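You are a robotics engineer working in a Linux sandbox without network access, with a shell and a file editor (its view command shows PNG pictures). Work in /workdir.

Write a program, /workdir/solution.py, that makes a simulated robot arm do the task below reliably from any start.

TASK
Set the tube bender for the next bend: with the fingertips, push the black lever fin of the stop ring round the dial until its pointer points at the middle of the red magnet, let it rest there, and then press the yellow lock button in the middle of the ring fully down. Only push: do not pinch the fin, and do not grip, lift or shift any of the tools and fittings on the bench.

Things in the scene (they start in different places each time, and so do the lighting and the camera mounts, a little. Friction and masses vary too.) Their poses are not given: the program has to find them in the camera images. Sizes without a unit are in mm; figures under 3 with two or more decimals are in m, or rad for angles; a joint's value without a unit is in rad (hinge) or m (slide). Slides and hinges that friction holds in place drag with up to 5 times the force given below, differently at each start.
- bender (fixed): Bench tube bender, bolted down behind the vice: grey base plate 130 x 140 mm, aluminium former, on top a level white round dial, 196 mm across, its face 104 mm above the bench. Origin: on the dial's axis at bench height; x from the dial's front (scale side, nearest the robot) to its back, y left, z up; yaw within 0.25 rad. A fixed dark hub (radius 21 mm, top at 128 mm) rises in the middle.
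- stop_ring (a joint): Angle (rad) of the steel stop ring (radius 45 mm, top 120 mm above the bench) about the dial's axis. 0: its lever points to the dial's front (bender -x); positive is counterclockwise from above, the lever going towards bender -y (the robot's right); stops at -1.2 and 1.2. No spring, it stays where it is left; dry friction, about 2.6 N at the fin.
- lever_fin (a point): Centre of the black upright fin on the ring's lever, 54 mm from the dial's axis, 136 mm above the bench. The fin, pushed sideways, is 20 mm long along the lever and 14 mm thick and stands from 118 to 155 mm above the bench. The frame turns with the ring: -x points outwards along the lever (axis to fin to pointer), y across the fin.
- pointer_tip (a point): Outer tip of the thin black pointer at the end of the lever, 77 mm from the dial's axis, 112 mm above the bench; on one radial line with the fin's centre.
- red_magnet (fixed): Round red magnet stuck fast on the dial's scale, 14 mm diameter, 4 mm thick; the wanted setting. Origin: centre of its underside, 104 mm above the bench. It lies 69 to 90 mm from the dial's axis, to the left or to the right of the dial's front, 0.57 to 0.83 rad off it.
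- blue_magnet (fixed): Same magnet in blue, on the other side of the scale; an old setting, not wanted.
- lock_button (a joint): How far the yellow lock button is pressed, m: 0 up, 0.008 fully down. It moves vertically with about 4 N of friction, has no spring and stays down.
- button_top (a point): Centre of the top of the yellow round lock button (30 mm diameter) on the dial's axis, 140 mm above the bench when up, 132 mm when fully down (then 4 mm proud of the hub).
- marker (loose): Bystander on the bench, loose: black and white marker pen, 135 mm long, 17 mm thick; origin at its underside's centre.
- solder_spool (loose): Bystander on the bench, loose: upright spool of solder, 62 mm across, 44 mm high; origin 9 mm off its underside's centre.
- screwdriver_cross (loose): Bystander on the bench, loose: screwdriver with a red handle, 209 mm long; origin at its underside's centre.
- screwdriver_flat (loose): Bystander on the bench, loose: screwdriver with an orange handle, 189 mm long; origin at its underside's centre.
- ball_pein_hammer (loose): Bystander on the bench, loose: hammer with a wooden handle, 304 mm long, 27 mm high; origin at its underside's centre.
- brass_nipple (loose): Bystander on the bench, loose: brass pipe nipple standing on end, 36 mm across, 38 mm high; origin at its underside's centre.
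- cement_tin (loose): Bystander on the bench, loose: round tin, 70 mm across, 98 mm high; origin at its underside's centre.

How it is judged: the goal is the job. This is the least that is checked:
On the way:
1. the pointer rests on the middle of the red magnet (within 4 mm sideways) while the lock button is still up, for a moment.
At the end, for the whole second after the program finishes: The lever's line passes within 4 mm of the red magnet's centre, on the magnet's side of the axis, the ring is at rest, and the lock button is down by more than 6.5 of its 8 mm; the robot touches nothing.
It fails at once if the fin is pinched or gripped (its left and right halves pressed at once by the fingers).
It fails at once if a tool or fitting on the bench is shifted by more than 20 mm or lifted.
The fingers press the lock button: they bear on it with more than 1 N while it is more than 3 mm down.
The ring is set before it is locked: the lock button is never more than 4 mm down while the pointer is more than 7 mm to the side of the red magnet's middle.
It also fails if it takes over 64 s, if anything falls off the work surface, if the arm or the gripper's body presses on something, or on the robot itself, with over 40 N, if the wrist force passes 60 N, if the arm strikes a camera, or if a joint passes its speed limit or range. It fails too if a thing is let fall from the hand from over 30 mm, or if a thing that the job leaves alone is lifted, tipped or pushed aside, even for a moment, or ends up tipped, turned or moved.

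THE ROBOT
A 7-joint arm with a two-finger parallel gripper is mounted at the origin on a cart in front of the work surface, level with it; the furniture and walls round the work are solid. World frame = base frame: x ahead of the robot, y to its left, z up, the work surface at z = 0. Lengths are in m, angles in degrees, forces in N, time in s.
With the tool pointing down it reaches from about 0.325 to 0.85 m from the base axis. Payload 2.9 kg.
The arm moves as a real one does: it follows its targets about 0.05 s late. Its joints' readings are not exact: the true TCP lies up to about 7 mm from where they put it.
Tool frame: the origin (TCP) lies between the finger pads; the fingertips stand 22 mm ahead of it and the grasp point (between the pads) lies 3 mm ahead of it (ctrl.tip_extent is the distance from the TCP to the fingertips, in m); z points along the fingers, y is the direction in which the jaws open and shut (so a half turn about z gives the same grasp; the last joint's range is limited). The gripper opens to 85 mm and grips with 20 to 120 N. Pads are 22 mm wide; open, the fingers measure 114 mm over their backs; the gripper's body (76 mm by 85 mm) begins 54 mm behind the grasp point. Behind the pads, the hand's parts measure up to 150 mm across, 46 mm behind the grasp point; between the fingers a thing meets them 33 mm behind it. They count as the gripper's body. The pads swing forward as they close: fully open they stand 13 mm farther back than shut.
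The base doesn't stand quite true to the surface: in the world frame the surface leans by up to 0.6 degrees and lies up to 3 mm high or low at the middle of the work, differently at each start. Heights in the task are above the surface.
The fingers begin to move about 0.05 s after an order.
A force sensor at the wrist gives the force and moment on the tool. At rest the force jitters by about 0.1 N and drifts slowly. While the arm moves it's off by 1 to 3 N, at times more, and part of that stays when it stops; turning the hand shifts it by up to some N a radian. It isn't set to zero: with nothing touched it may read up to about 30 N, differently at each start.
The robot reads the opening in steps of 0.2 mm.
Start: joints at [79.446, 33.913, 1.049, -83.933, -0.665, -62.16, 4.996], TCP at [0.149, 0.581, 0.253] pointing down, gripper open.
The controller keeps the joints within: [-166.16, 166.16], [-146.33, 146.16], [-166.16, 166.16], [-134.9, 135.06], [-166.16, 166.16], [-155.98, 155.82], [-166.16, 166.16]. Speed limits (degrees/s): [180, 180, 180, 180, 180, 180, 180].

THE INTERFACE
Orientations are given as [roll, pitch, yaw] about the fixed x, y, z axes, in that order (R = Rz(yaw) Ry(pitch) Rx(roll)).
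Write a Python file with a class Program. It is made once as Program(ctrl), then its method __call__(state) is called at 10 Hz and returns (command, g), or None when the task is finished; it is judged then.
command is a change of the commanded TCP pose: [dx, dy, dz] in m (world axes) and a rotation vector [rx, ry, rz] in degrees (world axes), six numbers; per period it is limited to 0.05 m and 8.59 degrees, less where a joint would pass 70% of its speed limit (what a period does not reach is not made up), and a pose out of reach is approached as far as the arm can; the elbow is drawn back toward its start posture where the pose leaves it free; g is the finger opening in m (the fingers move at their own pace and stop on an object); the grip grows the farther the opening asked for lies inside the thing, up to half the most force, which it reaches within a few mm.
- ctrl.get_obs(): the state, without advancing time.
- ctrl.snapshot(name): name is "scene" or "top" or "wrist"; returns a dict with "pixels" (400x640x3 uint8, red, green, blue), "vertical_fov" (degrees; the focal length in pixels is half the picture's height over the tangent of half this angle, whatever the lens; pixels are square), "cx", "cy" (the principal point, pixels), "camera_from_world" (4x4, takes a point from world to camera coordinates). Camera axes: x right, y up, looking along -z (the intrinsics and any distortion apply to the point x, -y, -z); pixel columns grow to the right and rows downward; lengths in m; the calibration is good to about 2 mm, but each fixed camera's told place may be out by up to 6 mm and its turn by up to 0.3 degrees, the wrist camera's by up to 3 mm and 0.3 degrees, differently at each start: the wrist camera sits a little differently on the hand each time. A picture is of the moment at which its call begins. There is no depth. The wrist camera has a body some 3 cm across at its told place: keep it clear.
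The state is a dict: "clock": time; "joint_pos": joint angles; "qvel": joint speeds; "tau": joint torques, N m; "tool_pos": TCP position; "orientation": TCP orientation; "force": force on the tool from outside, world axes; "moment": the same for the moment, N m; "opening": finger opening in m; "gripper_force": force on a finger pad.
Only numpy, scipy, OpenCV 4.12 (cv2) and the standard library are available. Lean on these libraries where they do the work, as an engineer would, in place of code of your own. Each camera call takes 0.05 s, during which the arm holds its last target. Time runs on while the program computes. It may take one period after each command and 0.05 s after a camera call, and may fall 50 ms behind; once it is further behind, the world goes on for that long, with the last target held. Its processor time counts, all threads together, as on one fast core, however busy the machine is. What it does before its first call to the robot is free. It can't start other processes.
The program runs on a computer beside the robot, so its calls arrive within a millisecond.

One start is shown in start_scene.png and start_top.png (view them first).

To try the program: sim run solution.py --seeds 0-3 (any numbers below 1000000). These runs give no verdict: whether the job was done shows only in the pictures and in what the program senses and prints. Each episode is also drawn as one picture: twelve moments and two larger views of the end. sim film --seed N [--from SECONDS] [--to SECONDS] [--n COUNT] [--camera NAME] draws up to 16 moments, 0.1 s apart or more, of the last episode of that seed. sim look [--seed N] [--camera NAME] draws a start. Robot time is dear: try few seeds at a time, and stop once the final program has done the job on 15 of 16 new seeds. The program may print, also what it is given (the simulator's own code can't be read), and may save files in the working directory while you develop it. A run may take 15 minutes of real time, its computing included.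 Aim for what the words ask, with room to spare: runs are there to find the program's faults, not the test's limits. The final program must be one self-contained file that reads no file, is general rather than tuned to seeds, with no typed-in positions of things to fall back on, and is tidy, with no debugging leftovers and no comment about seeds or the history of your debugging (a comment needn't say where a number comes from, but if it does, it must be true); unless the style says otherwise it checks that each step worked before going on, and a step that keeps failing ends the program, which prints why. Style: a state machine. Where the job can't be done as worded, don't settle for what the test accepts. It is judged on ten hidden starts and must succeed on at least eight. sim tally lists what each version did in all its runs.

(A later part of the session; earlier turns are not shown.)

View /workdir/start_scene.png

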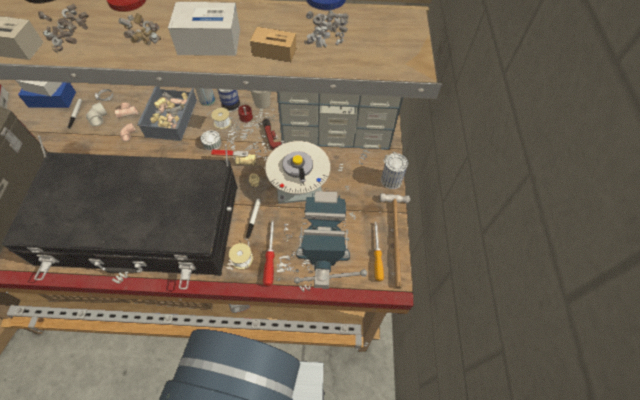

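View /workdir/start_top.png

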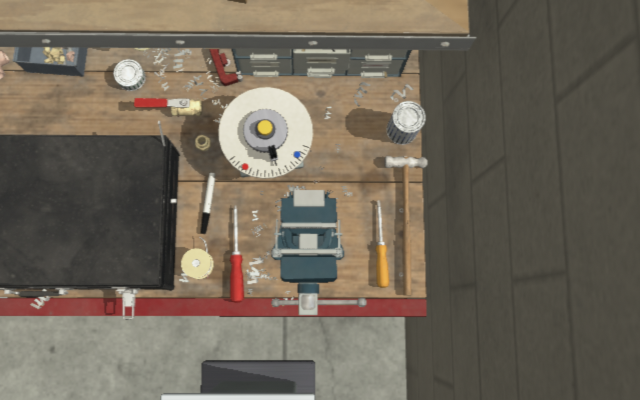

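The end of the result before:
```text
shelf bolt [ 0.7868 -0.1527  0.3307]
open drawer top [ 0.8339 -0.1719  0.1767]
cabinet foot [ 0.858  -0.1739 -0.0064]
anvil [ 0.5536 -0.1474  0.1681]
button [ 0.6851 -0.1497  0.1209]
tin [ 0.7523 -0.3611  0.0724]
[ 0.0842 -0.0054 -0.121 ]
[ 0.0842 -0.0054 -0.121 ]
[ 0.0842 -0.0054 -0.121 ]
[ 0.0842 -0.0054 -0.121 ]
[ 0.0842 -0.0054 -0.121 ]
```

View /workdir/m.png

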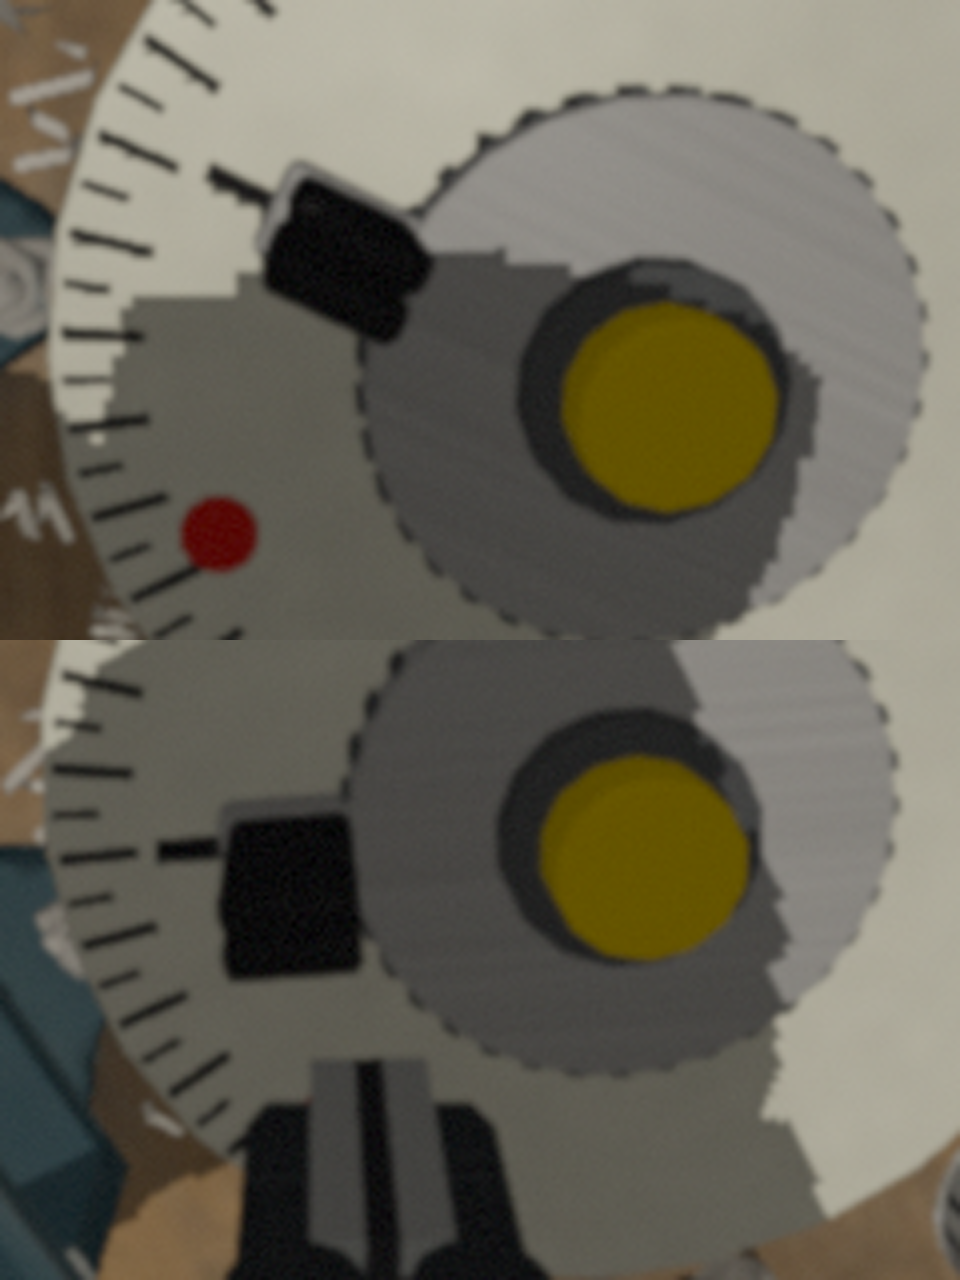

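```bash
cd /workdir; cat > solution.py <<'E'
"""Set the tube bender's stop ring to the red magnet, then press its lock button.

The shut fingertips do all the pushing. The top camera finds the dial; everything finer
is measured with the wrist camera, which is held ahead of the fin so that it sees the
pointer and the magnet in the same picture.

Lengths are in m. Bearings about the dial's axis are in rad, counterclockwise from above
and zero towards the robot (world -x). The hand's yaw is in degrees.
"""
from dataclasses import dataclass

import cv2
import numpy as np
from scipy.ndimage import gaussian_filter1d
from scipy.optimize import least_squares
from scipy.spatial.transform import Rotation

# The bender. Heights named *_Z are above the dial's face.
DIAL_HEIGHT = 0.104
DIAL_RADIUS = 0.098
HUB_Z = 0.024
BUTTON_Z = 0.036
BUTTON_RADIUS = 0.015
BUTTON_STROKE = 0.008
FIN_RADIUS = 0.054
FIN_TOP_Z = 0.051
FIN_THICKNESS = 0.014
POINTER_Z = 0.008
MAGNET_MID_Z = 0.002
MAGNET_RADIUS = 0.007

# The hand. Heights are those of the fingertips.
PERIOD = 0.1
SHUT = 0.0
PAD_WIDTH = 0.022
TRANSIT_Z = 0.185
SURVEY_Z = 0.130
HOVER_Z = FIN_TOP_Z + 0.022
PUSH_Z = 0.031
PUSH_YAWS = (50.0, 140.0)   # keeps the camera off the shelf and the last joint in range
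PRESS_YAW = 110.0
FIN_GAP = 0.012             # left between fingers and fin while the hand goes down or up

# Pointer to magnet, sideways.
AIM_TOLERANCE = 0.0005
SET_TOLERANCE = 0.002

# Forces, N. Friction reaches 13 N at the fin and 20 N at the button.
BUMP_FORCE = 10.0
PUSH_FORCE_LIMIT = 25.0
PRESS_FORCE = 28.0

PRESS_SPEED = 0.004
MAX_NUDGES = 14
MAX_TRIES = 3
TIME_LIMIT = 58.0


class StepFailed(Exception):
    """A step did not do what it should; the message says why."""


# ---------------------------------------------------------------- vision

class View:
    """One camera picture with its calibration."""

    def __init__(self, shot):
        self.pixels = np.ascontiguousarray(shot["pixels"])
        self.focal = len(self.pixels) / 2 / np.tan(np.radians(shot["vertical_fov"]) / 2)
        self.principal = np.array([shot["cx"], shot["cy"]])
        # Turned to the usual optical axes: x right, y down, z ahead.
        self.rotation = np.diag([1.0, -1.0, -1.0]) @ np.asarray(shot["camera_from_world"])[:3, :3]
        self.origin = np.linalg.inv(shot["camera_from_world"])[:3, 3]

    def project(self, points):
        local = (points - self.origin) @ self.rotation.T
        return self.principal + self.focal * local[..., :2] / local[..., 2:]

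    def on_plane(self, uv, height):
        """World points at the given height that the pixels look at."""
        flat = (np.asarray(uv, float) - self.principal) / self.focal
        rays = np.concatenate([flat, np.ones_like(flat[..., :1])], axis=-1) @ self.rotation
        return self.origin + rays * (height - self.origin[2]) / rays[..., 2:]

    def sample(self, grid):
        """Colours at a 2-D grid of world points."""
        uv = self.project(grid).astype(np.float32)
        return cv2.remap(self.pixels, uv, None, cv2.INTER_LINEAR,
                         borderMode=cv2.BORDER_REPLICATE).astype(np.float32)


@dataclass
class Reading:
    """Where the lever and the red magnet stand on the dial."""
    lever: float
    magnet: float
    magnet_distance: float

    @property
    def turn(self):
        return self.magnet - self.lever

    @property
    def offset(self):
        return self.magnet_distance * np.sin(self.turn)


def up(height):
    return np.array([0.0, 0.0, height])


def outward(bearing):
    return np.stack([-np.cos(bearing), -np.sin(bearing), np.zeros_like(bearing)], axis=-1)


def tangent(bearing):
    return outward(bearing + np.pi / 2)


def polar_grid(centre, bearings, radii):
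    return centre + outward(bearings)[:, None] * radii[None, :, None]


def is_yellow(colours):
    red, green, blue = np.moveaxis(colours.astype(np.float32), -1, 0)
    return (green > 0.68 * red) & (red > 0.9 * green) & (blue < 0.6 * green) & (green - blue > 22)


def is_red(colours):
    red, green, blue = np.moveaxis(colours.astype(np.float32), -1, 0)
    return red > 1.7 * np.maximum(green, blue) + 12


def find_discs(view, mask, height, radius):
    """Centres of the mask's blobs that look like a disc of this radius at this height."""
    # Closing joins the halves of a magnet that the pointer lies across.
    mask = cv2.morphologyEx(mask.astype(np.uint8), cv2.MORPH_CLOSE, np.ones((3, 3), np.uint8))
    centres = []
    for contour in cv2.findContours(mask, cv2.RETR_EXTERNAL, cv2.CHAIN_APPROX_NONE)[0]:
        if len(contour) < 10:
            continue
        outline = view.on_plane(cv2.convexHull(contour)[:, 0], height)[:, :2].astype(np.float32)
        centre, outer = cv2.minEnclosingCircle(outline)
        round_enough = cv2.contourArea(outline) > 0.6 * np.pi * outer ** 2
        if 0.65 * radius < outer < 1.4 * radius and round_enough:
            centres.append(np.array([*centre, height]))
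    return centres


def find_axis(view, face_height):
    """Middle of the dial's face, from the yellow button that has a white dial round it."""
    waist = (HUB_Z + BUTTON_Z) / 2
    best, best_share = None, 0.5
    for button in find_discs(view, is_yellow(view.pixels), face_height + waist, BUTTON_RADIUS):
        centre = button - up(waist)
        colours = view.sample(polar_grid(centre, np.linspace(-np.pi, np.pi, 48, endpoint=False),
                                         np.linspace(0.060, 0.085, 4)))
        value = colours.max(axis=-1)
        share = np.mean((colours.min(axis=-1) > 0.7 * value) & (value > 40))
        if share > best_share:
            best, best_share = centre, share
    if best is None:
        raise StepFailed("no yellow button on a white dial in view")
    return best


def fit_dial(view, guess):
    """Middle of the dial's face in three dimensions, from its rim."""
    centre = guess
    bearings = np.linspace(-np.pi, np.pi, 120, endpoint=False)
    for band in (0.010, 0.004):
        radii = DIAL_RADIUS + np.arange(-band, band, 0.00025)
        blue = view.sample(polar_grid(centre, bearings, radii))[..., 2]
        fall = -gaussian_filter1d(blue, 2.0, axis=1, order=1, mode="nearest")
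        edge = centre + outward(bearings) * radii[fall.argmax(axis=1), None]
        rim = view.project(edge[fall.max(axis=1) > 1.0])

        def misfit(trial):
            return np.linalg.norm(view.on_plane(rim, trial[2]) - trial, axis=1) - DIAL_RADIUS

        if len(rim) < len(bearings) / 3:
            raise StepFailed("the dial's rim is hidden")
        fit = least_squares(misfit, centre, loss="cauchy", f_scale=band / 8, x_scale=0.01)
        centre = fit.x
    if np.sum(np.abs(fit.fun) < 0.001) < len(bearings) / 3 or abs(centre[2] - DIAL_HEIGHT) > 0.02:
        raise StepFailed("the dial's rim does not fit its known size and height")
    return centre


def find_magnet(view, centre):
    """Bearing and distance of the red magnet; the pointer may lie across it."""
    steps = np.arange(-DIAL_RADIUS, DIAL_RADIUS, 0.0005)
    x, y = np.meshgrid(steps[steps < 0], steps)
    grid = centre + np.stack([x, y, np.full_like(x, MAGNET_MID_Z)], axis=-1)
    distance = np.hypot(x, y)
    mask = (is_red(view.sample(grid)) & (distance > 0.055) & (distance < DIAL_RADIUS)).astype(np.uint8)
    mask = cv2.morphologyEx(mask, cv2.MORPH_OPEN, np.ones((3, 3), np.uint8))
    count, labels = cv2.connectedComponents(cv2.dilate(mask, np.ones((13, 13), np.uint8)))
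    if count < 2:
        raise StepFailed("no red magnet on the dial")
    inside = (labels == np.bincount(labels[mask > 0]).argmax()) & (mask > 0)
    middle, radius = cv2.minEnclosingCircle(np.stack([x[inside], y[inside]], axis=-1).astype(np.float32))
    if not 0.75 * MAGNET_RADIUS < radius < 1.35 * MAGNET_RADIUS:
        raise StepFailed("the red patch on the dial has not the magnet's size")
    return np.arctan2(-middle[1], -middle[0]), np.hypot(*middle)


def find_lever(view, centre):
    """Bearing of the pointer: a thin dark line in line with the dark fin."""
    step, flank = 0.0025, 20
    bearings = np.arange(-1.55, 1.55, step)

    def brightness(height, radii):
        return view.sample(polar_grid(centre + up(height), bearings, radii)).max(axis=-1).mean(axis=1)

    line = gaussian_filter1d(brightness(POINTER_Z, np.linspace(0.070, 0.075, 8)), 2.0)
    fin = brightness(FIN_TOP_Z - 0.008, FIN_RADIUS + np.linspace(-0.005, 0.005, 5))
    beside = np.minimum(np.roll(line, flank), np.roll(line, -flank))
    contrast = (beside - line) / (beside + 10)
    contrast[fin > 0.4 * np.median(line)] = 0
    contrast[:flank] = contrast[-flank:] = 0
    peak = contrast.argmax()
    if contrast[peak] < 0.25:
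        raise StepFailed("the pointer cannot be seen")
    near = slice(peak - flank, peak + flank + 1)
    darkness = np.maximum((beside[peak] + line[peak]) / 2 - line[near], 0)
    return np.average(bearings[near], weights=darkness)


def button_depth(view, centre):
    """How far the button is down. Seen aslant, its outline is longer than wide by its height."""
    base = centre + up(HUB_Z)
    away = (base - view.origin) * [1, 1, 0]
    distance, camera_height = np.linalg.norm(away), view.origin[2] - base[2]
    along = away / distance
    cell = 0.0002
    steps = np.arange(-0.028, 0.028, cell)
    colours = view.sample(base + steps[:, None, None] * along
                          + steps[None, :, None] * np.cross(up(1.0), along))
    yellow = is_yellow(colours)
    if yellow.sum() * cell ** 2 < 0.8 * np.pi * BUTTON_RADIUS ** 2:
        raise StepFailed("the button cannot be seen")
    tint = colours[..., 1] - colours[..., 2]
    outline = tint > 0.45 * np.median(tint[yellow])
    length = np.sort(outline.sum(axis=0))[-15:].mean() * cell
    width = np.sort(outline.sum(axis=1))[-15:].mean() * cell
    stretch = (length - width) / (distance - BUTTON_RADIUS)
    return BUTTON_Z - HUB_Z - camera_height * stretch / (1 + stretch)


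# ---------------------------------------------------------------- motion

def pointing_down(yaw):
    return Rotation.from_euler("xyz", [180.0, 0.0, yaw], degrees=True)


def ease(seconds):
    """Fractions of a smooth move, one for each period."""
    count = max(2, int(np.ceil(seconds / PERIOD)))
    t = np.arange(1, count + 1) / count
    return t ** 3 * (10 - 15 * t + 6 * t ** 2)


class Hand:
    """Moves the shut fingertips, pointing down. Its motions are generators of commands."""

    def __init__(self, tip_extent):
        self.tip_extent = tip_extent
        self.state = None
        self.tip = self.yaw = self.rotation = None      # the commanded pose
        self.force_zero = np.zeros(3)

    @property
    def measured_tip(self):
        return np.asarray(self.state["tool_pos"]) - up(self.tip_extent)

    @property
    def force(self):
        return np.asarray(self.state["force"]) - self.force_zero

    def adopt_measured_pose(self):
        self.tip = self.measured_tip
        self.yaw = self.state["orientation"][2]
        self.rotation = Rotation.from_euler("xyz", self.state["orientation"], degrees=True)

    def step(self, tip, yaw):
        rotation = pointing_down(yaw)
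        command = np.r_[tip - self.tip, (rotation * self.rotation.inv()).as_rotvec(degrees=True)]
        self.tip, self.yaw, self.rotation = tip, yaw, rotation
        return command

    def wait(self, seconds):
        for _ in range(round(seconds / PERIOD)):
            yield np.zeros(6)

    def settle(self):
        """Wait for the arm to stop swaying, then zero the force. The hand must be free."""
        tips, forces = [], []
        while len(tips) < 15 and (len(tips) < 4 or np.ptp(tips[-4:], axis=0).max() > 0.0006):
            yield np.zeros(6)
            tips.append(self.measured_tip)
            forces.append(self.state["force"])
        self.force_zero = np.mean(forces[-4:], axis=0)

    def follow(self, path, seconds, force_limit=np.inf):
        """Follow path(fraction) -> (tip, yaw)."""
        for fraction in ease(seconds):
            yield self.step(*path(fraction))
            if np.linalg.norm(self.force) > force_limit:
                raise StepFailed(f"the hand met {np.linalg.norm(self.force):.0f} N")

    def move(self, tip, yaw=None, speed=0.07, force_limit=np.inf):
        start, start_yaw = self.tip, self.yaw
        turn = 0.0 if yaw is None else yaw - start_yaw
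        seconds = 0.5 + max(np.linalg.norm(tip - start) / speed, abs(turn) / 45)
        yield from self.follow(lambda f: (start + f * (tip - start), start_yaw + f * turn),
                               seconds, force_limit)

    def move_to_height(self, height, **limits):
        yield from self.move(np.r_[self.tip[:2], height], **limits)

    def swing(self, tip, yaw, seconds):
        """Go round the robot's base, which keeps the hand within its reach."""
        def cylindrical(point, point_yaw):
            return np.array([np.hypot(*point[:2]), np.arctan2(point[1], point[0]), point[2], point_yaw])

        start, end = cylindrical(self.tip, self.yaw), cylindrical(tip, yaw)

        def path(fraction):
            radius, angle, height, hand_yaw = start + fraction * (end - start)
            return np.array([radius * np.cos(angle), radius * np.sin(angle), height]), hand_yaw

        yield from self.follow(path, seconds)


# ---------------------------------------------------------------- the job

class Program:
    """State machine. A state is a generator of commands that returns the next state.

    locate -> approach -> survey -> lower -> push -> release -> inspect -> press -> confirm

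    A state that raises StepFailed is followed by the state that `recovery` names for it,
    with the hand lifted clear first, until it has failed MAX_TRIES times.
    """

    def __init__(self, ctrl):
        self.ctrl = ctrl
        self.hand = Hand(ctrl.tip_extent)
        self.centre = None      # middle of the dial's face
        self.reading = None
        self.sense = 1.0        # +1 while pushing counterclockwise, -1 clockwise
        self.bearing = 0.0      # the lever bearing that the hand's pose is meant for
        self.recovery = {
            self.locate: self.locate, self.approach: self.survey, self.survey: self.survey,
            self.lower: self.survey, self.push: self.survey, self.release: self.survey,
            self.inspect: self.survey, self.press: self.confirm, self.confirm: self.inspect,
        }
        self.commands = self.run()

    def __call__(self, state):
        self.hand.state = state
        command = next(self.commands, None)
        return None if command is None else (command, SHUT)

    def run(self):
        self.hand.adopt_measured_pose()
        failures = dict.fromkeys(self.recovery, 0)
        state = self.locate
        while state is not None:
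            if self.hand.state["clock"] > TIME_LIMIT:
                print(f"Giving up before {state.__name__}: out of time.")
                yield from self.lift_clear()
                return
            try:
                state = yield from state()
            except StepFailed as reason:
                print(f"{state.__name__} failed: {reason}.")
                failures[state] += 1
                yield from self.lift_clear()
                if failures[state] == MAX_TRIES:
                    print(f"Giving up: {state.__name__} failed {MAX_TRIES} times.")
                    return
                state = self.recovery[state]

    # -- helpers

    def look(self, camera):
        return View(self.ctrl.snapshot(camera))

    def read_dial(self, view):
        """Measure lever and magnet about the axis as this same picture shows it."""
        centre = find_axis(view, self.centre[2])
        self.reading = Reading(find_lever(view, centre), *find_magnet(view, centre))
        return self.reading

    def push_pose(self, bearing, height=PUSH_Z):
        """The pose in which the fingers' sides lie against a fin at this bearing."""
        ahead = self.sense * tangent(bearing)
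        tip = (self.centre + FIN_RADIUS * outward(bearing)
               - (FIN_THICKNESS + PAD_WIDTH) / 2 * ahead + up(height))
        yaw = -self.sense * np.clip(90 - self.sense * np.degrees(bearing), *PUSH_YAWS)
        return tip, yaw

    def survey_pose(self, height=SURVEY_Z):
        """The whole dial is in view, and the camera clears the shelf at any yaw."""
        return self.centre + [-0.075, 0.04 * self.sense, height], -90.0 * self.sense

    def inspect_pose(self):
        """Above the button, set back so that the fingers do not hide it."""
        yaw = -self.sense * PRESS_YAW
        return self.centre + up(HOVER_Z) - 0.03 * pointing_down(yaw).apply([1, 0, 0]), yaw

    def turn_by(self, angle, speed, force_limit=PUSH_FORCE_LIMIT):
        """Carry the fingers round the dial's axis."""
        start = self.bearing

        def path(fraction):
            self.bearing = start + fraction * angle
            return self.push_pose(self.bearing)

        yield from self.hand.follow(path, 0.3 + abs(angle) * FIN_RADIUS / speed, force_limit)

    def lift_clear(self):
        """Take the load off the fingers and raise them above the fin."""
        hand = self.hand
        if self.centre is not None and hand.tip[2] < self.centre[2] + HOVER_Z - 0.001:
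            force = np.linalg.norm(hand.force)
            if force > 3.0:
                yield from hand.move(hand.tip + 0.006 * hand.force / force)
            yield from hand.move_to_height(self.centre[2] + HOVER_Z)
        yield from hand.wait(0.2)

    # -- states

    def locate(self):
        """Find the dial and the red magnet's side of it with the top camera."""
        view = self.look("top")
        centre = find_axis(view, DIAL_HEIGHT)
        self.sense = 1.0 if find_magnet(view, centre)[0] > 0 else -1.0
        self.centre = centre
        yield from self.hand.wait(PERIOD)
        return self.approach

    def approach(self):
        """Swing over to the dial, high above the things on the bench."""
        yield from self.hand.move_to_height(self.centre[2] + TRANSIT_Z, speed=0.12)
        yield from self.hand.swing(*self.survey_pose(TRANSIT_Z), seconds=4.0)
        yield from self.hand.settle()
        self.hand.adopt_measured_pose()
        if self.hand.state["opening"] > 0.003:
            raise StepFailed("the fingers did not shut")
        return self.survey

    def survey(self):
        """Measure the dial with the wrist camera and choose which way to push."""
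        yield from self.hand.move(*self.survey_pose())
        yield from self.hand.settle()
        view = self.look("wrist")
        self.centre = fit_dial(view, find_axis(view, self.centre[2]))
        reading = self.read_dial(view)
        if abs(reading.offset) < SET_TOLERANCE / 2:
            return self.inspect
        if reading.turn * self.sense < 0:
            self.sense = -self.sense
            return self.survey
        return self.lower

    def lower(self):
        """Bring the fingertips down behind the fin."""
        gap = self.sense * FIN_GAP / FIN_RADIUS
        yield from self.hand.move(*self.push_pose(self.reading.lever - gap, HOVER_Z))
        yield from self.hand.settle()
        view = self.look("wrist")
        self.centre = find_axis(view, self.centre[2])
        self.bearing = self.read_dial(view).lever - gap
        yield from self.hand.move(*self.push_pose(self.bearing), speed=0.03, force_limit=BUMP_FORCE)
        yield from self.hand.settle()
        if np.linalg.norm(self.hand.measured_tip - self.hand.tip) > 0.004:
            raise StepFailed("the fingers did not get down beside the fin")
        return self.push

    def push(self):
        """Sweep the fin to short of the magnet, then close in by nudges, looking after each."""
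        sweep = self.sense * (self.reading.magnet - self.bearing) - 0.007 / FIN_RADIUS
        yield from self.turn_by(self.sense * max(sweep, 0.0), speed=0.018)
        for _ in range(MAX_NUDGES):
            yield from self.hand.wait(0.3)
            reading = self.read_dial(self.look("wrist"))
            if self.sense * reading.offset < AIM_TOLERANCE:
                return self.release
            if abs(reading.lever - self.bearing) * FIN_RADIUS > 0.02:
                raise StepFailed("the fin does not follow the fingers")
            yield from self.turn_by(0.65 * reading.turn, speed=0.008)
        raise StepFailed("the pointer did not reach the magnet")

    def release(self):
        """Let go of the fin and check that the pointer rests on the magnet."""
        yield from self.turn_by(-self.sense * FIN_GAP / FIN_RADIUS, speed=0.015)
        yield from self.hand.wait(0.6)
        self.check_setting(self.look("wrist"))
        yield from self.hand.move_to_height(self.centre[2] + HOVER_Z, speed=0.05)
        return self.inspect

    def check_setting(self, view):
        offset = abs(self.read_dial(view).offset)
        if offset > SET_TOLERANCE:
            raise StepFailed(f"the pointer is {offset * 1000:.1f} mm off the magnet")

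    def inspect(self):
        """Take the button's place from close by, and check the setting before locking it."""
        yield from self.hand.move(*self.inspect_pose())
        yield from self.hand.settle()
        view = self.look("wrist")
        self.check_setting(view)
        self.centre = find_axis(view, self.centre[2])
        return self.press

    def press(self):
        """Press the button slowly until it stands against its stop."""
        hand = self.hand
        yield from hand.move(self.centre + up(HOVER_Z))
        yield from hand.move(self.centre + up(BUTTON_Z + 0.007), speed=0.04, force_limit=BUMP_FORCE)
        yield from hand.settle()
        lowest = self.centre[2] + BUTTON_Z - BUTTON_STROKE - 0.015
        while hand.force[2] < PRESS_FORCE:
            if hand.tip[2] < lowest:
                raise StepFailed("the button's stop was not felt")
            yield hand.step(hand.tip - up(PRESS_SPEED * PERIOD), hand.yaw)
        yield from hand.wait(0.3)
        yield from hand.move_to_height(self.centre[2] + HOVER_Z, speed=0.04)
        return self.confirm

    def confirm(self):
        """See that the button stayed down and the pointer is still on the magnet."""
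        yield from self.hand.move(*self.inspect_pose())
        yield from self.hand.settle()
        view = self.look("wrist")
        depth = button_depth(view, self.centre)
        if depth < BUTTON_STROKE - 0.0015:
            raise StepFailed(f"the button is only {depth * 1000:.1f} mm down")
        offset = abs(self.read_dial(view).offset)
        print(f"Locked: button {depth * 1000:.1f} mm down, pointer {offset * 1000:.1f} mm off the magnet's middle.")
        return None
E
cat > off.py <<'E'
import pickle,time,numpy as np
from solution import *
np.set_printoptions(precision=4,suppress=True)
t,w=pickle.load(open('d1.pkl','rb'))
v=View(t);t0=time.time();c=find_axis(v,.104);print(c,find_magnet(v,c),time.time()-t0)
for a,st,_ in w[1:]:
    v=View(a);t0=time.time()
    try:
        g=find_axis(v,.104);c=fit_dial(v,g);t1=time.time();g=find_axis(v,c[2])
        print(c,g,find_magnet(v,g),find_lever(v,g),t1-t0,time.time()-t1, button_depth(v,c))
    except StepFailed as e: print(e)
    R=Rotation.from_euler('xyz',st['orientation'],degrees=True)
    print('  tip px',v.project(st['tool_pos']+R.apply([.011,0,.022])))
E
python3 off.py
for s in $(seq 10 33); do sim look --seed $s --camera top >/dev/null; done; ls pics | head -50
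```

```text
[ 0.6805 -0.1484  0.104 ] (np.float64(0.3761258929839989), np.float64(0.07418600443418814)) 0.016891002655029297
[ 0.6732 -0.1538  0.0999] [ 0.6739 -0.1541  0.0999] (np.float64(0.3927606539572613), np.float64(0.07576938691400559)) -0.4445576632493505 0.010860204696655273 0.014759302139282227 0.0031435402730850635
  tip px [330.0192 244.8681]
[ 0.6735 -0.1531  0.0996] [ 0.6746 -0.1531  0.0996] (np.float64(0.39504200949683405), np.float64(0.07665384687450588)) -0.4397848796521906 0.010154485702514648 0.01169276237487793 0.0009273721752909459
  tip px [330.0229 244.8688]
no red magnet on the dial
  tip px [330.0214 244.8677]
[ 0.6759 -0.1521  0.1   ] [ 0.6768 -0.1514  0.1   ] (np.float64(0.4075421447128746), np.float64(0.07643169152707935)) -0.4356636490782923 0.007157564163208008 0.009488344192504883 0.006371334572887285
  tip px [330.0231 244.8656]
film_2_0.png
look_1.png
look_10.png
look_11.png
look_12.png
look_13.png
look_14.png
look_15.png
look_16.png
look_17.png
look_18.png
look_19.png
look_2.png
look_20.png
look_21.png
look_22.png
look_23.png
look_24.png
look_25.png
look_26.png
look_27.png
look_28.png
look_29.png
look_3.png
look_4.png
look_5.png
look_6.png
look_7.png
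look_8.png
look_9.png
```

```bash
cd /workdir; cat > off2.py <<'E'
import pickle,time,numpy as np,cv2
from solution import *
np.set_printoptions(precision=4,suppress=True)
t,w=pickle.load(open('d1.pkl','rb'))
tiles=[]
for i in [1,2,3]+list(range(6,30)):
    s=dict(t);s['pixels']=cv2.imread(f'pics/look_{i}.png')[...,::-1]
    v=View(s)
    try:
        c=find_axis(v,.104);m=find_magnet(v,c);print(i,c,np.array(m),round(float(find_lever(v,c)),2))
    except StepFailed as e: print(i,e)
    if i>5: tiles.append(s['pixels'][30:220,190:400,::-1])
cv2.imwrite('m.png',np.vstack([np.hstack(tiles[i:i+6]) for i in range(0,24,6)]))
E
python3 off2.py
```

View /workdir/m.png

```text
1 [ 0.7033 -0.0117  0.104 ] [0.9959 0.0846] 0.35
2 the pointer cannot be seen
3 [ 0.6813 -0.1439  0.104 ] [0.8099 0.0794] 0.09
6 [ 0.697  -0.1088  0.104 ] [0.5582 0.0746] 0.04
7 the red patch on the dial has not the magnet's size
8 [ 0.6784 -0.0212  0.104 ] [0.5081 0.0704] -0.29
9 [ 0.7127 -0.0439  0.104 ] [0.5686 0.0715] -0.13
10 [ 0.6794 -0.1197  0.104 ] [-0.5388  0.0789] 0.27
11 [ 0.6966 -0.0582  0.104 ] [-0.9344  0.0774] -0.1
12 [ 0.6931 -0.1187  0.104 ] [0.49   0.0808] -0.04
13 [ 0.7093 -0.153   0.104 ] [-0.7067  0.0832] 0.16
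14 [ 0.6859 -0.0794  0.104 ] [-1.0321  0.0746] -0.1
15 [ 0.6677 -0.0895  0.104 ] [0.4837 0.0779] -0.16
16 the red patch on the dial has not the magnet's size
17 [ 0.6754 -0.0692  0.104 ] [-0.9878  0.0827] -0.34
18 [ 0.6625 -0.1516  0.104 ] [-0.7177  0.0836] -0.05
19 the red patch on the dial has not the magnet's size
20 [ 0.6929 -0.1238  0.104 ] [0.6732 0.0742] -0.2
21 the pointer cannot be seen
22 [ 0.6796 -0.1377  0.104 ] [-0.6981  0.077 ] 0.06
23 [ 0.7005 -0.1145  0.104 ] [0.4857 0.076 ] 0.04
24 [ 0.6861 -0.0061  0.104 ] [0.5071 0.0772] -0.34
25 [ 0.6556 -0.1012  0.104 ] [0.5339 0.086 ] 0.01
26 the red patch on the dial has not the magnet's size
27 the pointer cannot be seen
28 the red patch on the dial has not the magnet's size
29 [ 0.6602 -0.1064  0.104 ] [0.4266 0.0816] -0.3
```

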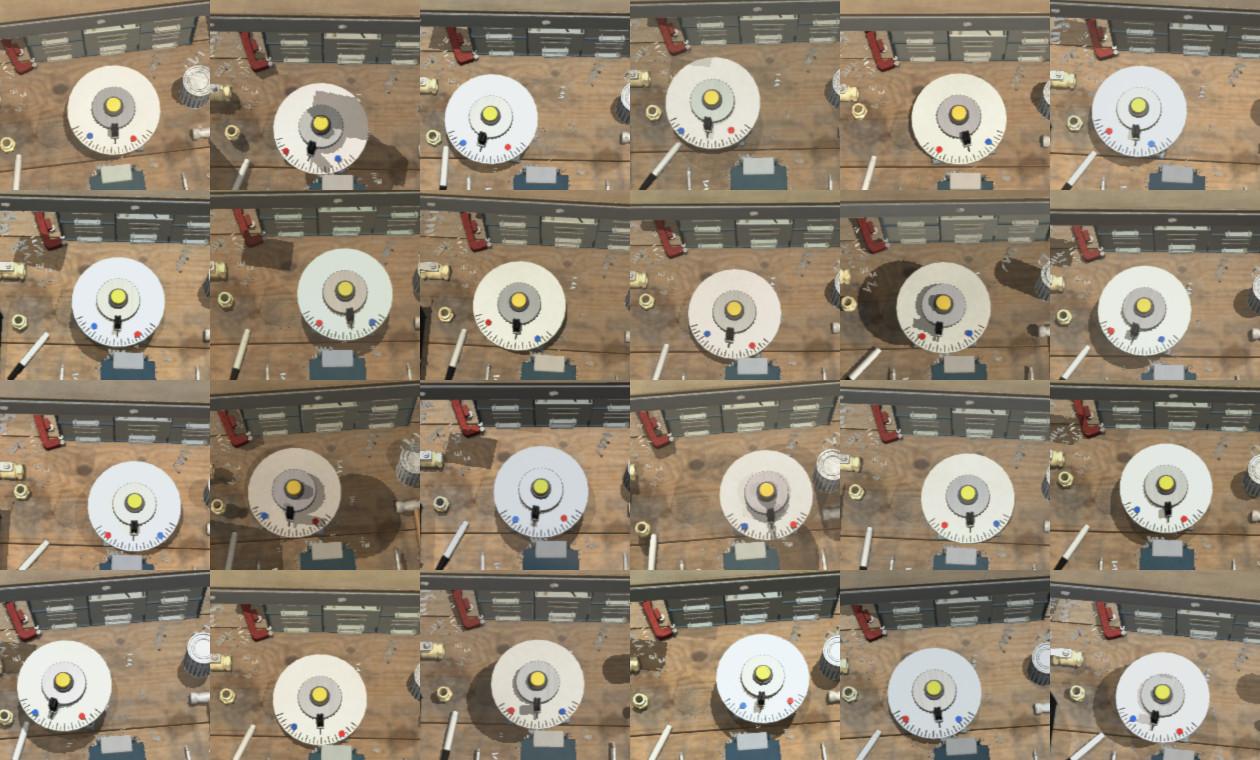

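```bash
cd /workdir; cat > off3.py <<'E'
import pickle,time,numpy as np,cv2
from solution import *
np.set_printoptions(precision=2,suppress=True,linewidth=170)
t,w=pickle.load(open('d1.pkl','rb'))
for i in [1,2,3]+list(range(6,30)):
    s=dict(t);s['pixels']=cv2.imread(f'pics/look_{i}.png')[...,::-1]
    v=View(s);c=find_axis(v,.104)
    b=v.sample(polar_grid(c+up(.036),np.linspace(0,6,12),np.linspace(0,.008,3))).reshape(-1,3).mean(0)
    g=v.sample(polar_grid(c,np.linspace(-1.5,1.5,200),np.linspace(.06,.095,30))).reshape(-1,3)
    wh=np.median(g,0);r=g[np.argmax(g[:,0]-g[:,1])]
    print(i,b.round(),cv2.cvtColor(b[None,None]/255,cv2.COLOR_RGB2HSV)[0,0],wh,r)
tiles=[]
for a,st,_ in w[1:]:
    v=View(a);c=fit_dial(v,find_axis(v,.104))
    base=c+up(HUB_Z);away=(base-v.origin)*[1,1,0];al=away/np.linalg.norm(away);steps=np.arange(-.03,.03,.0002)
    im=v.sample(base+steps[:,None,None]*al+steps[None,:,None]*np.cross(up(1.),al)).clip(0,127)*2
    D=np.linalg.norm(away);H=v.origin[2]-base[2];k=.012/(H-.012)
    im=np.ascontiguousarray(im[...,::-1].astype(np.uint8))
    cv2.circle(im,(150,150),75,(255,0,0),1);cv2.circle(im,(150,int(150+D*k/.0002)),int(75*(1+k)),(0,0,255),1);cv2.circle(im,(150,150),105,(0,255,0),1)
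    tiles.append(im)
cv2.imwrite('m.png',np.hstack(tiles))
E
python3 off3.py
```

View /workdir/m.png

```text
1 [238. 226.  93.] [55.12  0.61  0.93] [239. 244. 225.] [226.  60.  54.]
2 [237. 211.  86.] [49.69  0.64  0.93] [238. 233. 220.] [203.  53.  49.]
3 [239. 213.  94.] [49.1   0.61  0.94] [238. 235. 223.] [217.  63.  58.]
6 [245. 233. 106.] [54.9   0.57  0.96] [243. 238. 223.] [221.  77.  69.]
7 [236. 222.  90.] [54.2   0.62  0.93] [232. 226. 216.] [190.  50.  46.]
8 [234. 238. 103.] [61.73  0.57  0.93] [235. 239. 240.] [229.  74.  69.]
9 [238. 220. 103.] [52.21  0.56  0.93] [230. 227. 216.] [223.  80.  74.]
10 [246. 218.  92.] [49.23  0.63  0.96] [239. 237. 221.] [231.  59.  55.]
11 [225. 230. 116.] [62.54  0.49  0.9 ] [225. 229. 231.] [219.  87.  79.]
12 [231. 237. 102.] [62.81  0.57  0.93] [231. 237. 240.] [225.  68.  62.]
13 [213. 207.  94.] [56.79  0.56  0.84] [215. 223. 209.] [206.  76.  68.]
14 [240. 217.  91.] [50.63  0.62  0.94] [234. 233. 215.] [192.  50.  45.]
15 [230. 206.  92.] [49.48  0.6   0.9 ] [230. 223. 211.] [212.  72.  65.]
16 [221. 188.  76.] [46.11  0.66  0.87] [207. 203. 185.] [180.  45.  42.]
17 [231. 221. 106.] [55.37  0.54  0.91] [232. 236. 227.] [222.  83.  76.]
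18 [227. 232.  98.] [62.21  0.58  0.91] [228. 233. 236.] [222.  67.  61.]
19 [207. 170.  68.] [44.05  0.67  0.81] [183. 170. 152.] [106.  23.  20.]
20 [208. 214.  92.] [62.9   0.57  0.84] [209. 214. 219.] [201.  66.  59.]
21 [242. 215.  99.] [48.59  0.59  0.95] [226. 222. 209.] [229.  77.  71.]
22 [230. 234. 104.] [61.88  0.55  0.92] [229. 229. 219.] [224.  70.  65.]
23 [226. 225.  91.] [59.49  0.6   0.89] [227. 232. 225.] [221.  59.  54.]
24 [237. 224.  98.] [54.49  0.59  0.93] [238. 240. 233.] [233.  71.  66.]
25 [236. 223.  91.] [54.6   0.61  0.93] [237. 235. 221.] [229.  59.  55.]
26 [239. 220.  96.] [52.14  0.6   0.94] [219. 214. 202.] [205.  63.  58.]
27 [238. 245. 124.] [63.46  0.5   0.96] [238. 245. 247.] [233. 103.  92.]
28 [207. 215.  89.] [63.76  0.59  0.84] [207. 215. 218.] [198.  56.  52.]
29 [227. 231.  97.] [61.63  0.58  0.91] [228. 231. 230.] [221.  59.  55.]
```

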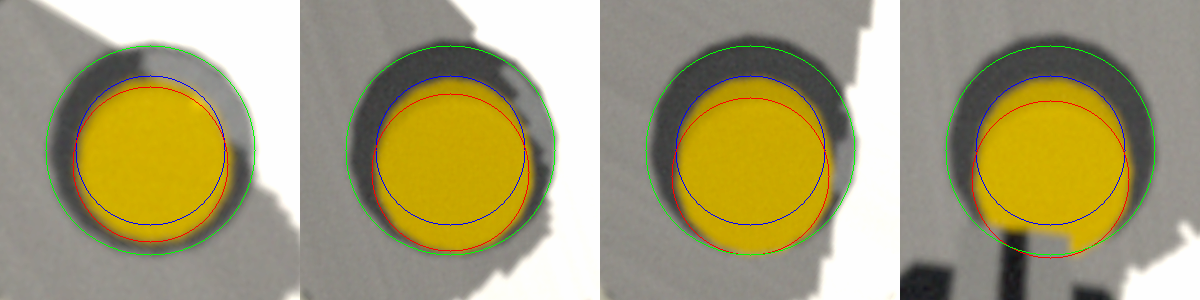

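```bash
cd /workdir; cat > ed.py <<'E'
import re
s=open('solution.py').read()
def rep(a,b):
    global s
    assert s.count(a)==1,a
    s=s.replace(a,b)
def between(a,b,new):
    global s
    i=s.index(a);j=s.index(b,i);s=s[:i]+new+s[j:]
between('def is_yellow','def find_axis','''def is_yellow(colours):
    hsv = cv2.cvtColor(colours.astype(np.uint8), cv2.COLOR_RGB2HSV)
    return cv2.inRange(hsv, (18, 85, 35), (40, 255, 255)) > 0


def redness(colours):
    """High on pure red in light or shade; near zero on white, black and wood."""
    red, green, blue = np.moveaxis(colours, -1, 0)
    return (red - green - np.abs(green - blue)) / (red + green + 30)


def find_discs(view, mask, height, radius):
    """Centres of the mask's blobs that look like a disc of this radius at this height."""
    mask = cv2.morphologyEx(mask.astype(np.uint8), cv2.MORPH_OPEN, np.ones((3, 3), np.uint8))
    centres = []
    for contour in cv2.findContours(mask, cv2.RETR_EXTERNAL, cv2.CHAIN_APPROX_NONE)[0]:
        if len(contour) < 20:
            continue
        outline = view.on_plane(contour[:, 0], height)[:, :2].astype(np.float32)
        _, outer = cv2.minEnclosingCircle(outline)
        shape = cv2.moments(outline)
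        if 0.7 * radius < outer < 1.5 * radius and shape["m00"] > 0.6 * np.pi * outer ** 2:
            centres.append(np.array([shape["m10"] / shape["m00"], shape["m01"] / shape["m00"], height]))
    return centres


''')
between('    distance = np.hypot(x, y)','    middle, radius','''    distance = np.hypot(x, y)
    red = cv2.GaussianBlur(redness(view.sample(grid)), (0, 0), 1.0)
    red[(distance < 0.055) | (distance > DIAL_RADIUS + 0.003)] = 0
    peak = np.unravel_index(red.argmax(), red.shape)
    if red[peak] < 0.15:
        raise StepFailed("no red magnet on the dial")
    inside = (red > 0.4 * red[peak]) & (np.hypot(x - x[peak], y - y[peak]) < 2.3 * MAGNET_RADIUS)
''')
rep("steps = np.arange(-DIAL_RADIUS, DIAL_RADIUS, 0.0005)","steps = np.arange(-0.1, 0.1, 0.0005)")
rep("0.75 * MAGNET_RADIUS < radius < 1.35","0.7 * MAGNET_RADIUS < radius < 1.4")
between('    contrast[fin >','    near = slice','''    contrast[:flank] = contrast[-flank:] = 0
    fin_darkness = np.maximum(1 - fin / np.median(line), 0)
    peak = (contrast * fin_darkness).argmax()
    if contrast[peak] < 0.2 or fin_darkness[peak] < 0.25:
        raise StepFailed("the pointer cannot be seen")
''')
between('def button_depth','# ---------------------------------------------------------------- motion','''def button_height(view, centre):
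    """How far the button stands above the hub: seen aslant, its outline grows with that."""
    base = centre + up(HUB_Z)
    away = (base - view.origin) * [1, 1, 0]
    distance, camera_height = np.linalg.norm(away), view.origin[2] - base[2]
    along = away / distance
    steps = np.arange(-0.021, 0.026, 0.00005)
    colours = view.sample(base + steps[:, None, None] * along
                          + np.linspace(-0.003, 0.003, 13)[None, :, None] * np.cross(up(1.0), along))
    if is_yellow(colours).mean() < 0.5:
        raise StepFailed("the button cannot be seen")
    tint = (colours[..., 1] - colours[..., 2]).mean(axis=1)
    slope = gaussian_filter1d(tint, 10.0, order=1, mode="nearest")
    near = steps[np.where(steps < -0.011, slope, 0).argmax()]
    far = steps[np.where(steps > 0.011, slope, 0).argmin()]
    stretch = (far - near - 2 * BUTTON_RADIUS) / (distance + BUTTON_RADIUS)
    return camera_height * stretch / (1 + stretch)


''')
rep("- 0.03 * pointing_down","- 0.02 * pointing_down")
rep('''        self.centre = find_axis(view, self.centre[2])
        return self.press
''','''        if self.button_up_height is None:
            self.centre = find_axis(view, self.centre[2])
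            self.button_up_height = button_height(view, self.centre)
        return self.press
''')
rep("depth = button_depth(view, self.centre)","depth = self.button_up_height - button_height(view, self.centre)")
rep("        self.reading = None\n","        self.reading = None\n        self.button_up_height = None\n")
open('solution.py','w').write(s)
E
python3 ed.py
sed -i 's/button_depth/button_height/' off.py; python3 off.py; sed -i 's/,round(float(find_lever(v,c)),2)//' off2.py; python3 off2.py
cat > devtail.py <<'E'

import pickle, os, time
_Base=Program
class Program(_Base):
    def __init__(s,ctrl):
        super().__init__(ctrl); s.log=[]; s.shots=[]; s.cpu=0
    def where(s):
        g=s.commands.gi_yieldfrom
        return g.__name__ if g is not None else '?'
    def look(s,cam):
        import sys
        shot=s.ctrl.snapshot(cam)
        s.shots.append((sys._getframe(1).f_code.co_name,shot,s.hand.state,None if s.centre is None else s.centre.copy()))
        return View(shot)
    def read_dial(s,v):
        r=super().read_dial(v)
        print(f"{s.hand.state['clock']:.1f} {s.shots[-1][0]} lever {r.lever:.3f} mag {r.magnet:.3f} r {r.magnet_distance*1e3:.1f} off {r.offset*1e3:.2f} lag {(r.lever-s.bearing)*s.sense*54:.1f} F {np.linalg.norm(s.hand.force):.1f}")
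        return r
    def __call__(s,st):
        t=time.process_time(); out=super().__call__(st); s.cpu=max(s.cpu,time.process_time()-t)
        s.log.append((st,s.where(),s.hand.tip.copy(),s.hand.yaw,s.hand.force.copy()))
        if out is None:
            print('centre',s.centre.round(4),'up',s.button_up_height,'cpu',round(s.cpu,3))
            os.makedirs('/workdir/logs',exist_ok=True)
            pickle.dump((s.log,s.shots,s.centre),open(f"/workdir/logs/{len(os.listdir('/workdir/logs')):03d}.pkl",'wb'))
        return out
E
```

```text
[ 0.6806 -0.1483  0.104 ] (np.float64(0.38915882258318835), np.float64(0.07511657541068295)) 0.014317035675048828
[ 0.6732 -0.1539  0.0999] [ 0.6741 -0.1543  0.0999] (np.float64(0.3681307911792619), np.float64(0.07502665483598699)) -0.4458093524099618 0.009423494338989258 0.011523962020874023 0.006756270581964036
  tip px [330.0192 244.8681]
[ 0.6735 -0.1531  0.0996] [ 0.6747 -0.1533  0.0996] (np.float64(0.39202800745018707), np.float64(0.07655798267282372)) -0.44182673287155244 0.007668256759643555 0.011016607284545898 0.009323151876468446
  tip px [330.0229 244.8688]
no red magnet on the dial
  tip px [330.0214 244.8677]
[ 0.6759 -0.1521  0.1   ] [ 0.6759 -0.1513  0.1   ] (np.float64(0.39530183831645316), np.float64(0.07530770114789379)) -0.43998556198478594 0.007731914520263672 0.011861801147460938 0.00018911098736911055
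  tip px [330.0231 244.8656]
1 [ 0.7029 -0.0118  0.104 ] [1.0066 0.0846]
2 [ 0.6872 -0.1277  0.104 ] [0.4538 0.0793]
3 [ 0.6814 -0.1437  0.104 ] [0.8227 0.0805]
6 [ 0.6969 -0.1087  0.104 ] [0.5611 0.0747]
7 the red patch on the dial has not the magnet's size
8 [ 0.6782 -0.0213  0.104 ] [0.5112 0.0705]
9 [ 0.7125 -0.0439  0.104 ] [0.5764 0.0716]
10 [ 0.6795 -0.1196  0.104 ] [-0.5345  0.079 ]
11 [ 0.696  -0.0583  0.104 ] [-0.9403  0.0768]
12 [ 0.6931 -0.1184  0.104 ] [0.4965 0.0812]
13 [ 0.7091 -0.153   0.104 ] [-0.709   0.0833]
14 [ 0.6858 -0.0792  0.104 ] [-1.0333  0.0742]
15 [ 0.6679 -0.0902  0.104 ] [0.4737 0.0778]
16 [ 0.6807 -0.088   0.104 ] [-0.6097  0.0768]
17 [ 0.6751 -0.0692  0.104 ] [-0.992   0.0827]
18 [ 0.6623 -0.1511  0.104 ] [-0.7174  0.0833]
19 [ 0.6916 -0.049   0.104 ] [0.5989 0.0763]
20 [ 0.6927 -0.1234  0.104 ] [0.6819 0.0745]
21 [ 0.6859 -0.1553  0.104 ] [0.7058 0.0853]
22 [ 0.6794 -0.1378  0.104 ] [-0.6947  0.0761]
23 [ 0.7005 -0.1143  0.104 ] [0.4785 0.0755]
24 [ 0.6863 -0.0064  0.104 ] [0.497  0.0771]
25 [ 0.6559 -0.1011  0.104 ] [0.5325 0.0862]
26 [ 0.688  -0.1168  0.104 ] [-0.7531  0.079 ]
27 [ 0.7006 -0.148   0.104 ] [0.8325 0.075 ]
28 [ 0.6693 -0.0688  0.104 ] [-0.8215  0.0833]
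29 [ 0.6603 -0.1066  0.104 ] [0.4266 0.0816]
```

```bash
cd /workdir; cat > off4.py <<'E'
import pickle,time,numpy as np,cv2
from solution import *
t,w=pickle.load(open('d1.pkl','rb'))
s=dict(t);s['pixels']=cv2.imread(f'pics/look_7.png')[...,::-1]
tiles=[]
for a in [s,w[1][0],w[2][0]]:
    v=View(a);c=find_axis(v,.104 if a is s else .1)
    steps = np.arange(-0.1, 0.1, 0.0005);x, y = np.meshgrid(steps[steps < 0], steps)
    im=v.sample(c + np.stack([x, y, np.full_like(x, MAGNET_MID_Z)], axis=-1));r=redness(im);print(r.max())
    tiles+= [im[...,::-1],np.repeat((r.clip(0,1)*255)[...,None],3,2)]
cv2.imwrite('m.png',np.hstack(tiles).astype(np.uint8))
E
python3 off4.py
```

View /workdir/m.png

```text
0.5074627
0.73333335
0.71794873
```

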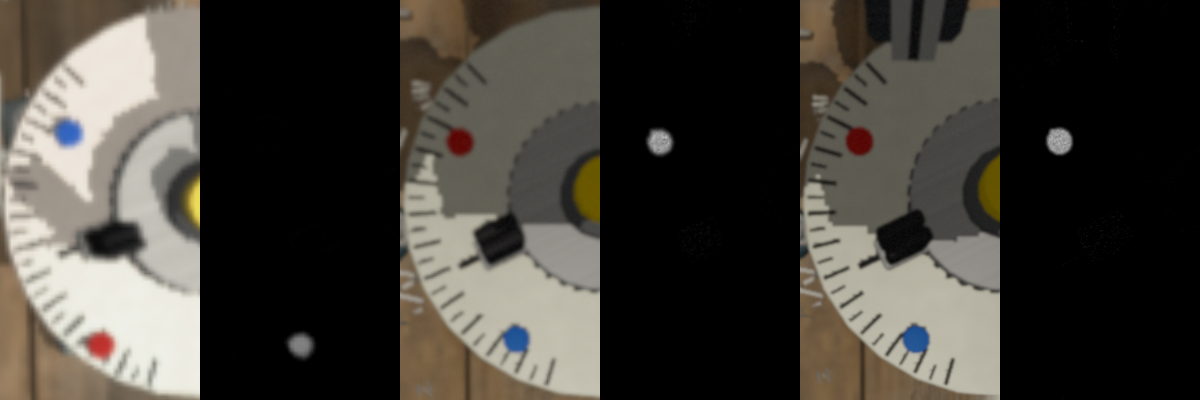

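```bash
cd /workdir; cat > edlib.py <<'E'
class Ed:
    def __init__(s): s.s=open('solution.py').read()
    def rep(s,a,b):
        assert s.s.count(a)==1,(s.s.count(a),a)
        s.s=s.s.replace(a,b)
    def between(s,a,b,new):
        i=s.s.index(a);j=s.s.index(b,i);s.s=s.s[:i]+new+s.s[j:]
    def save(s): open('solution.py','w').write(s.s)
E
cat > ed.py <<'E'
from edlib import Ed
e=Ed()
e.between('        outline = view.on_plane(contour','    return centres','''        middle, size, roundness = hull_shape(view.on_plane(contour[:, 0], height)[:, :2])
        if 0.7 * radius < size < 1.4 * radius and roundness > 0.65:
            centres.append(np.array([*middle, height]))
''')
e.rep('def find_discs','''def hull_shape(points):
    """Centroid, mean radius and roundness (1 for a disc) of the points' convex hull."""
    hull = cv2.convexHull((1000 * points).astype(np.float32))   # OpenCV's tolerances suit mm
    shape = cv2.moments(hull)
    area = max(shape["m00"], 1e-6)
    _, outer = cv2.minEnclosingCircle(hull)
    radius = np.sqrt(area / np.pi)
    return np.array([shape["m10"], shape["m01"]]) / area / 1000, radius / 1000, (radius / outer) ** 2


def find_discs''')
e.between('    inside = (red >','        raise StepFailed("the red patch','''    inside = (red > 0.33 * red[peak]) & (np.hypot(x - x[peak], y - y[peak]) < 2.3 * MAGNET_RADIUS)
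    middle, radius, roundness = hull_shape(np.stack([x[inside], y[inside]], axis=-1))
    if not 0.7 * MAGNET_RADIUS < radius < 1.4 * MAGNET_RADIUS or roundness < 0.6:
''')
e.rep("has not the magnet's size","is not shaped like the magnet")
e.save()
E
python3 ed.py; python3 off.py; python3 off2.py | grep -c the
cat solution.py devtail.py > dev.py; sim run dev.py --seeds 0
```

```text
[ 0.6806 -0.1482  0.104 ] (np.float64(0.3962750868527786), np.float64(0.07529487389892889)) 0.011348962783813477
[ 0.6732 -0.1539  0.0999] [ 0.674  -0.1543  0.0999] (np.float64(0.39447651366580166), np.float64(0.07617086346819003)) -0.4458763518023753 0.008330106735229492 0.010644912719726562 0.0067571518305671865
  tip px [330.0192 244.8681]
[ 0.6735 -0.1531  0.0996] [ 0.6747 -0.1533  0.0996] (np.float64(0.3970521260347535), np.float64(0.07669328603416108)) -0.44195490576984814 0.00648951530456543 0.010128498077392578 0.0093236336877068
  tip px [330.0229 244.8688]
no red magnet on the dial
  tip px [330.0214 244.8677]
[ 0.6759 -0.1521  0.1   ] [ 0.6762 -0.1515  0.1   ] (np.float64(0.41039090893130564), np.float64(0.0760364819288912)) -0.4408322330374076 0.006095409393310547 0.009931564331054688 0.00028359376312494296
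  tip px [330.0231 244.8656]
0
seed 0: ran (39.15 s)
  peaks (forces smoothed over 0.04 s; joint_speed as a share of its limit): {'wrist_N': 33.94, 'joint_speed': 0.24}
  printed:
    8.2 survey lever -0.447 mag 0.397 r 76.0 off 56.80 lag -24.1 F 0.1
    11.0 lower lever -0.447 mag 0.400 r 76.0 off 56.94 lag -24.2 F 0.2
    18.1 push lever 0.211 mag 0.399 r 76.0 off 14.26 lag -3.2 F 15.7
    19.6 push lever 0.345 mag 0.404 r 75.9 off 4.49 lag -2.6 F 12.0
    20.6 push lever 0.406 mag 0.400 r 76.0 off -0.44 lag -1.4 F 10.5
    22.3 release lever 0.406 mag 0.400 r 76.1 off -0.47 lag 10.6 F 4.2
    26.8 inspect lever 0.406 mag 0.399 r 75.9 off -0.55 lag 10.6 F 0.1
    37.8 confirm lever 0.387 mag 0.381 r 74.8 off -0.47 lag 9.6 F 0.1
    Locked: button 8.1 mm down, pointer 0.5 mm off the magnet's middle.
    centre [ 0.6747 -0.1479  0.1014] up 0.008588832534744064 cpu 0.019
seed 0 drawn, picture: /workdir/pics/film_3_0.png
1 run
```

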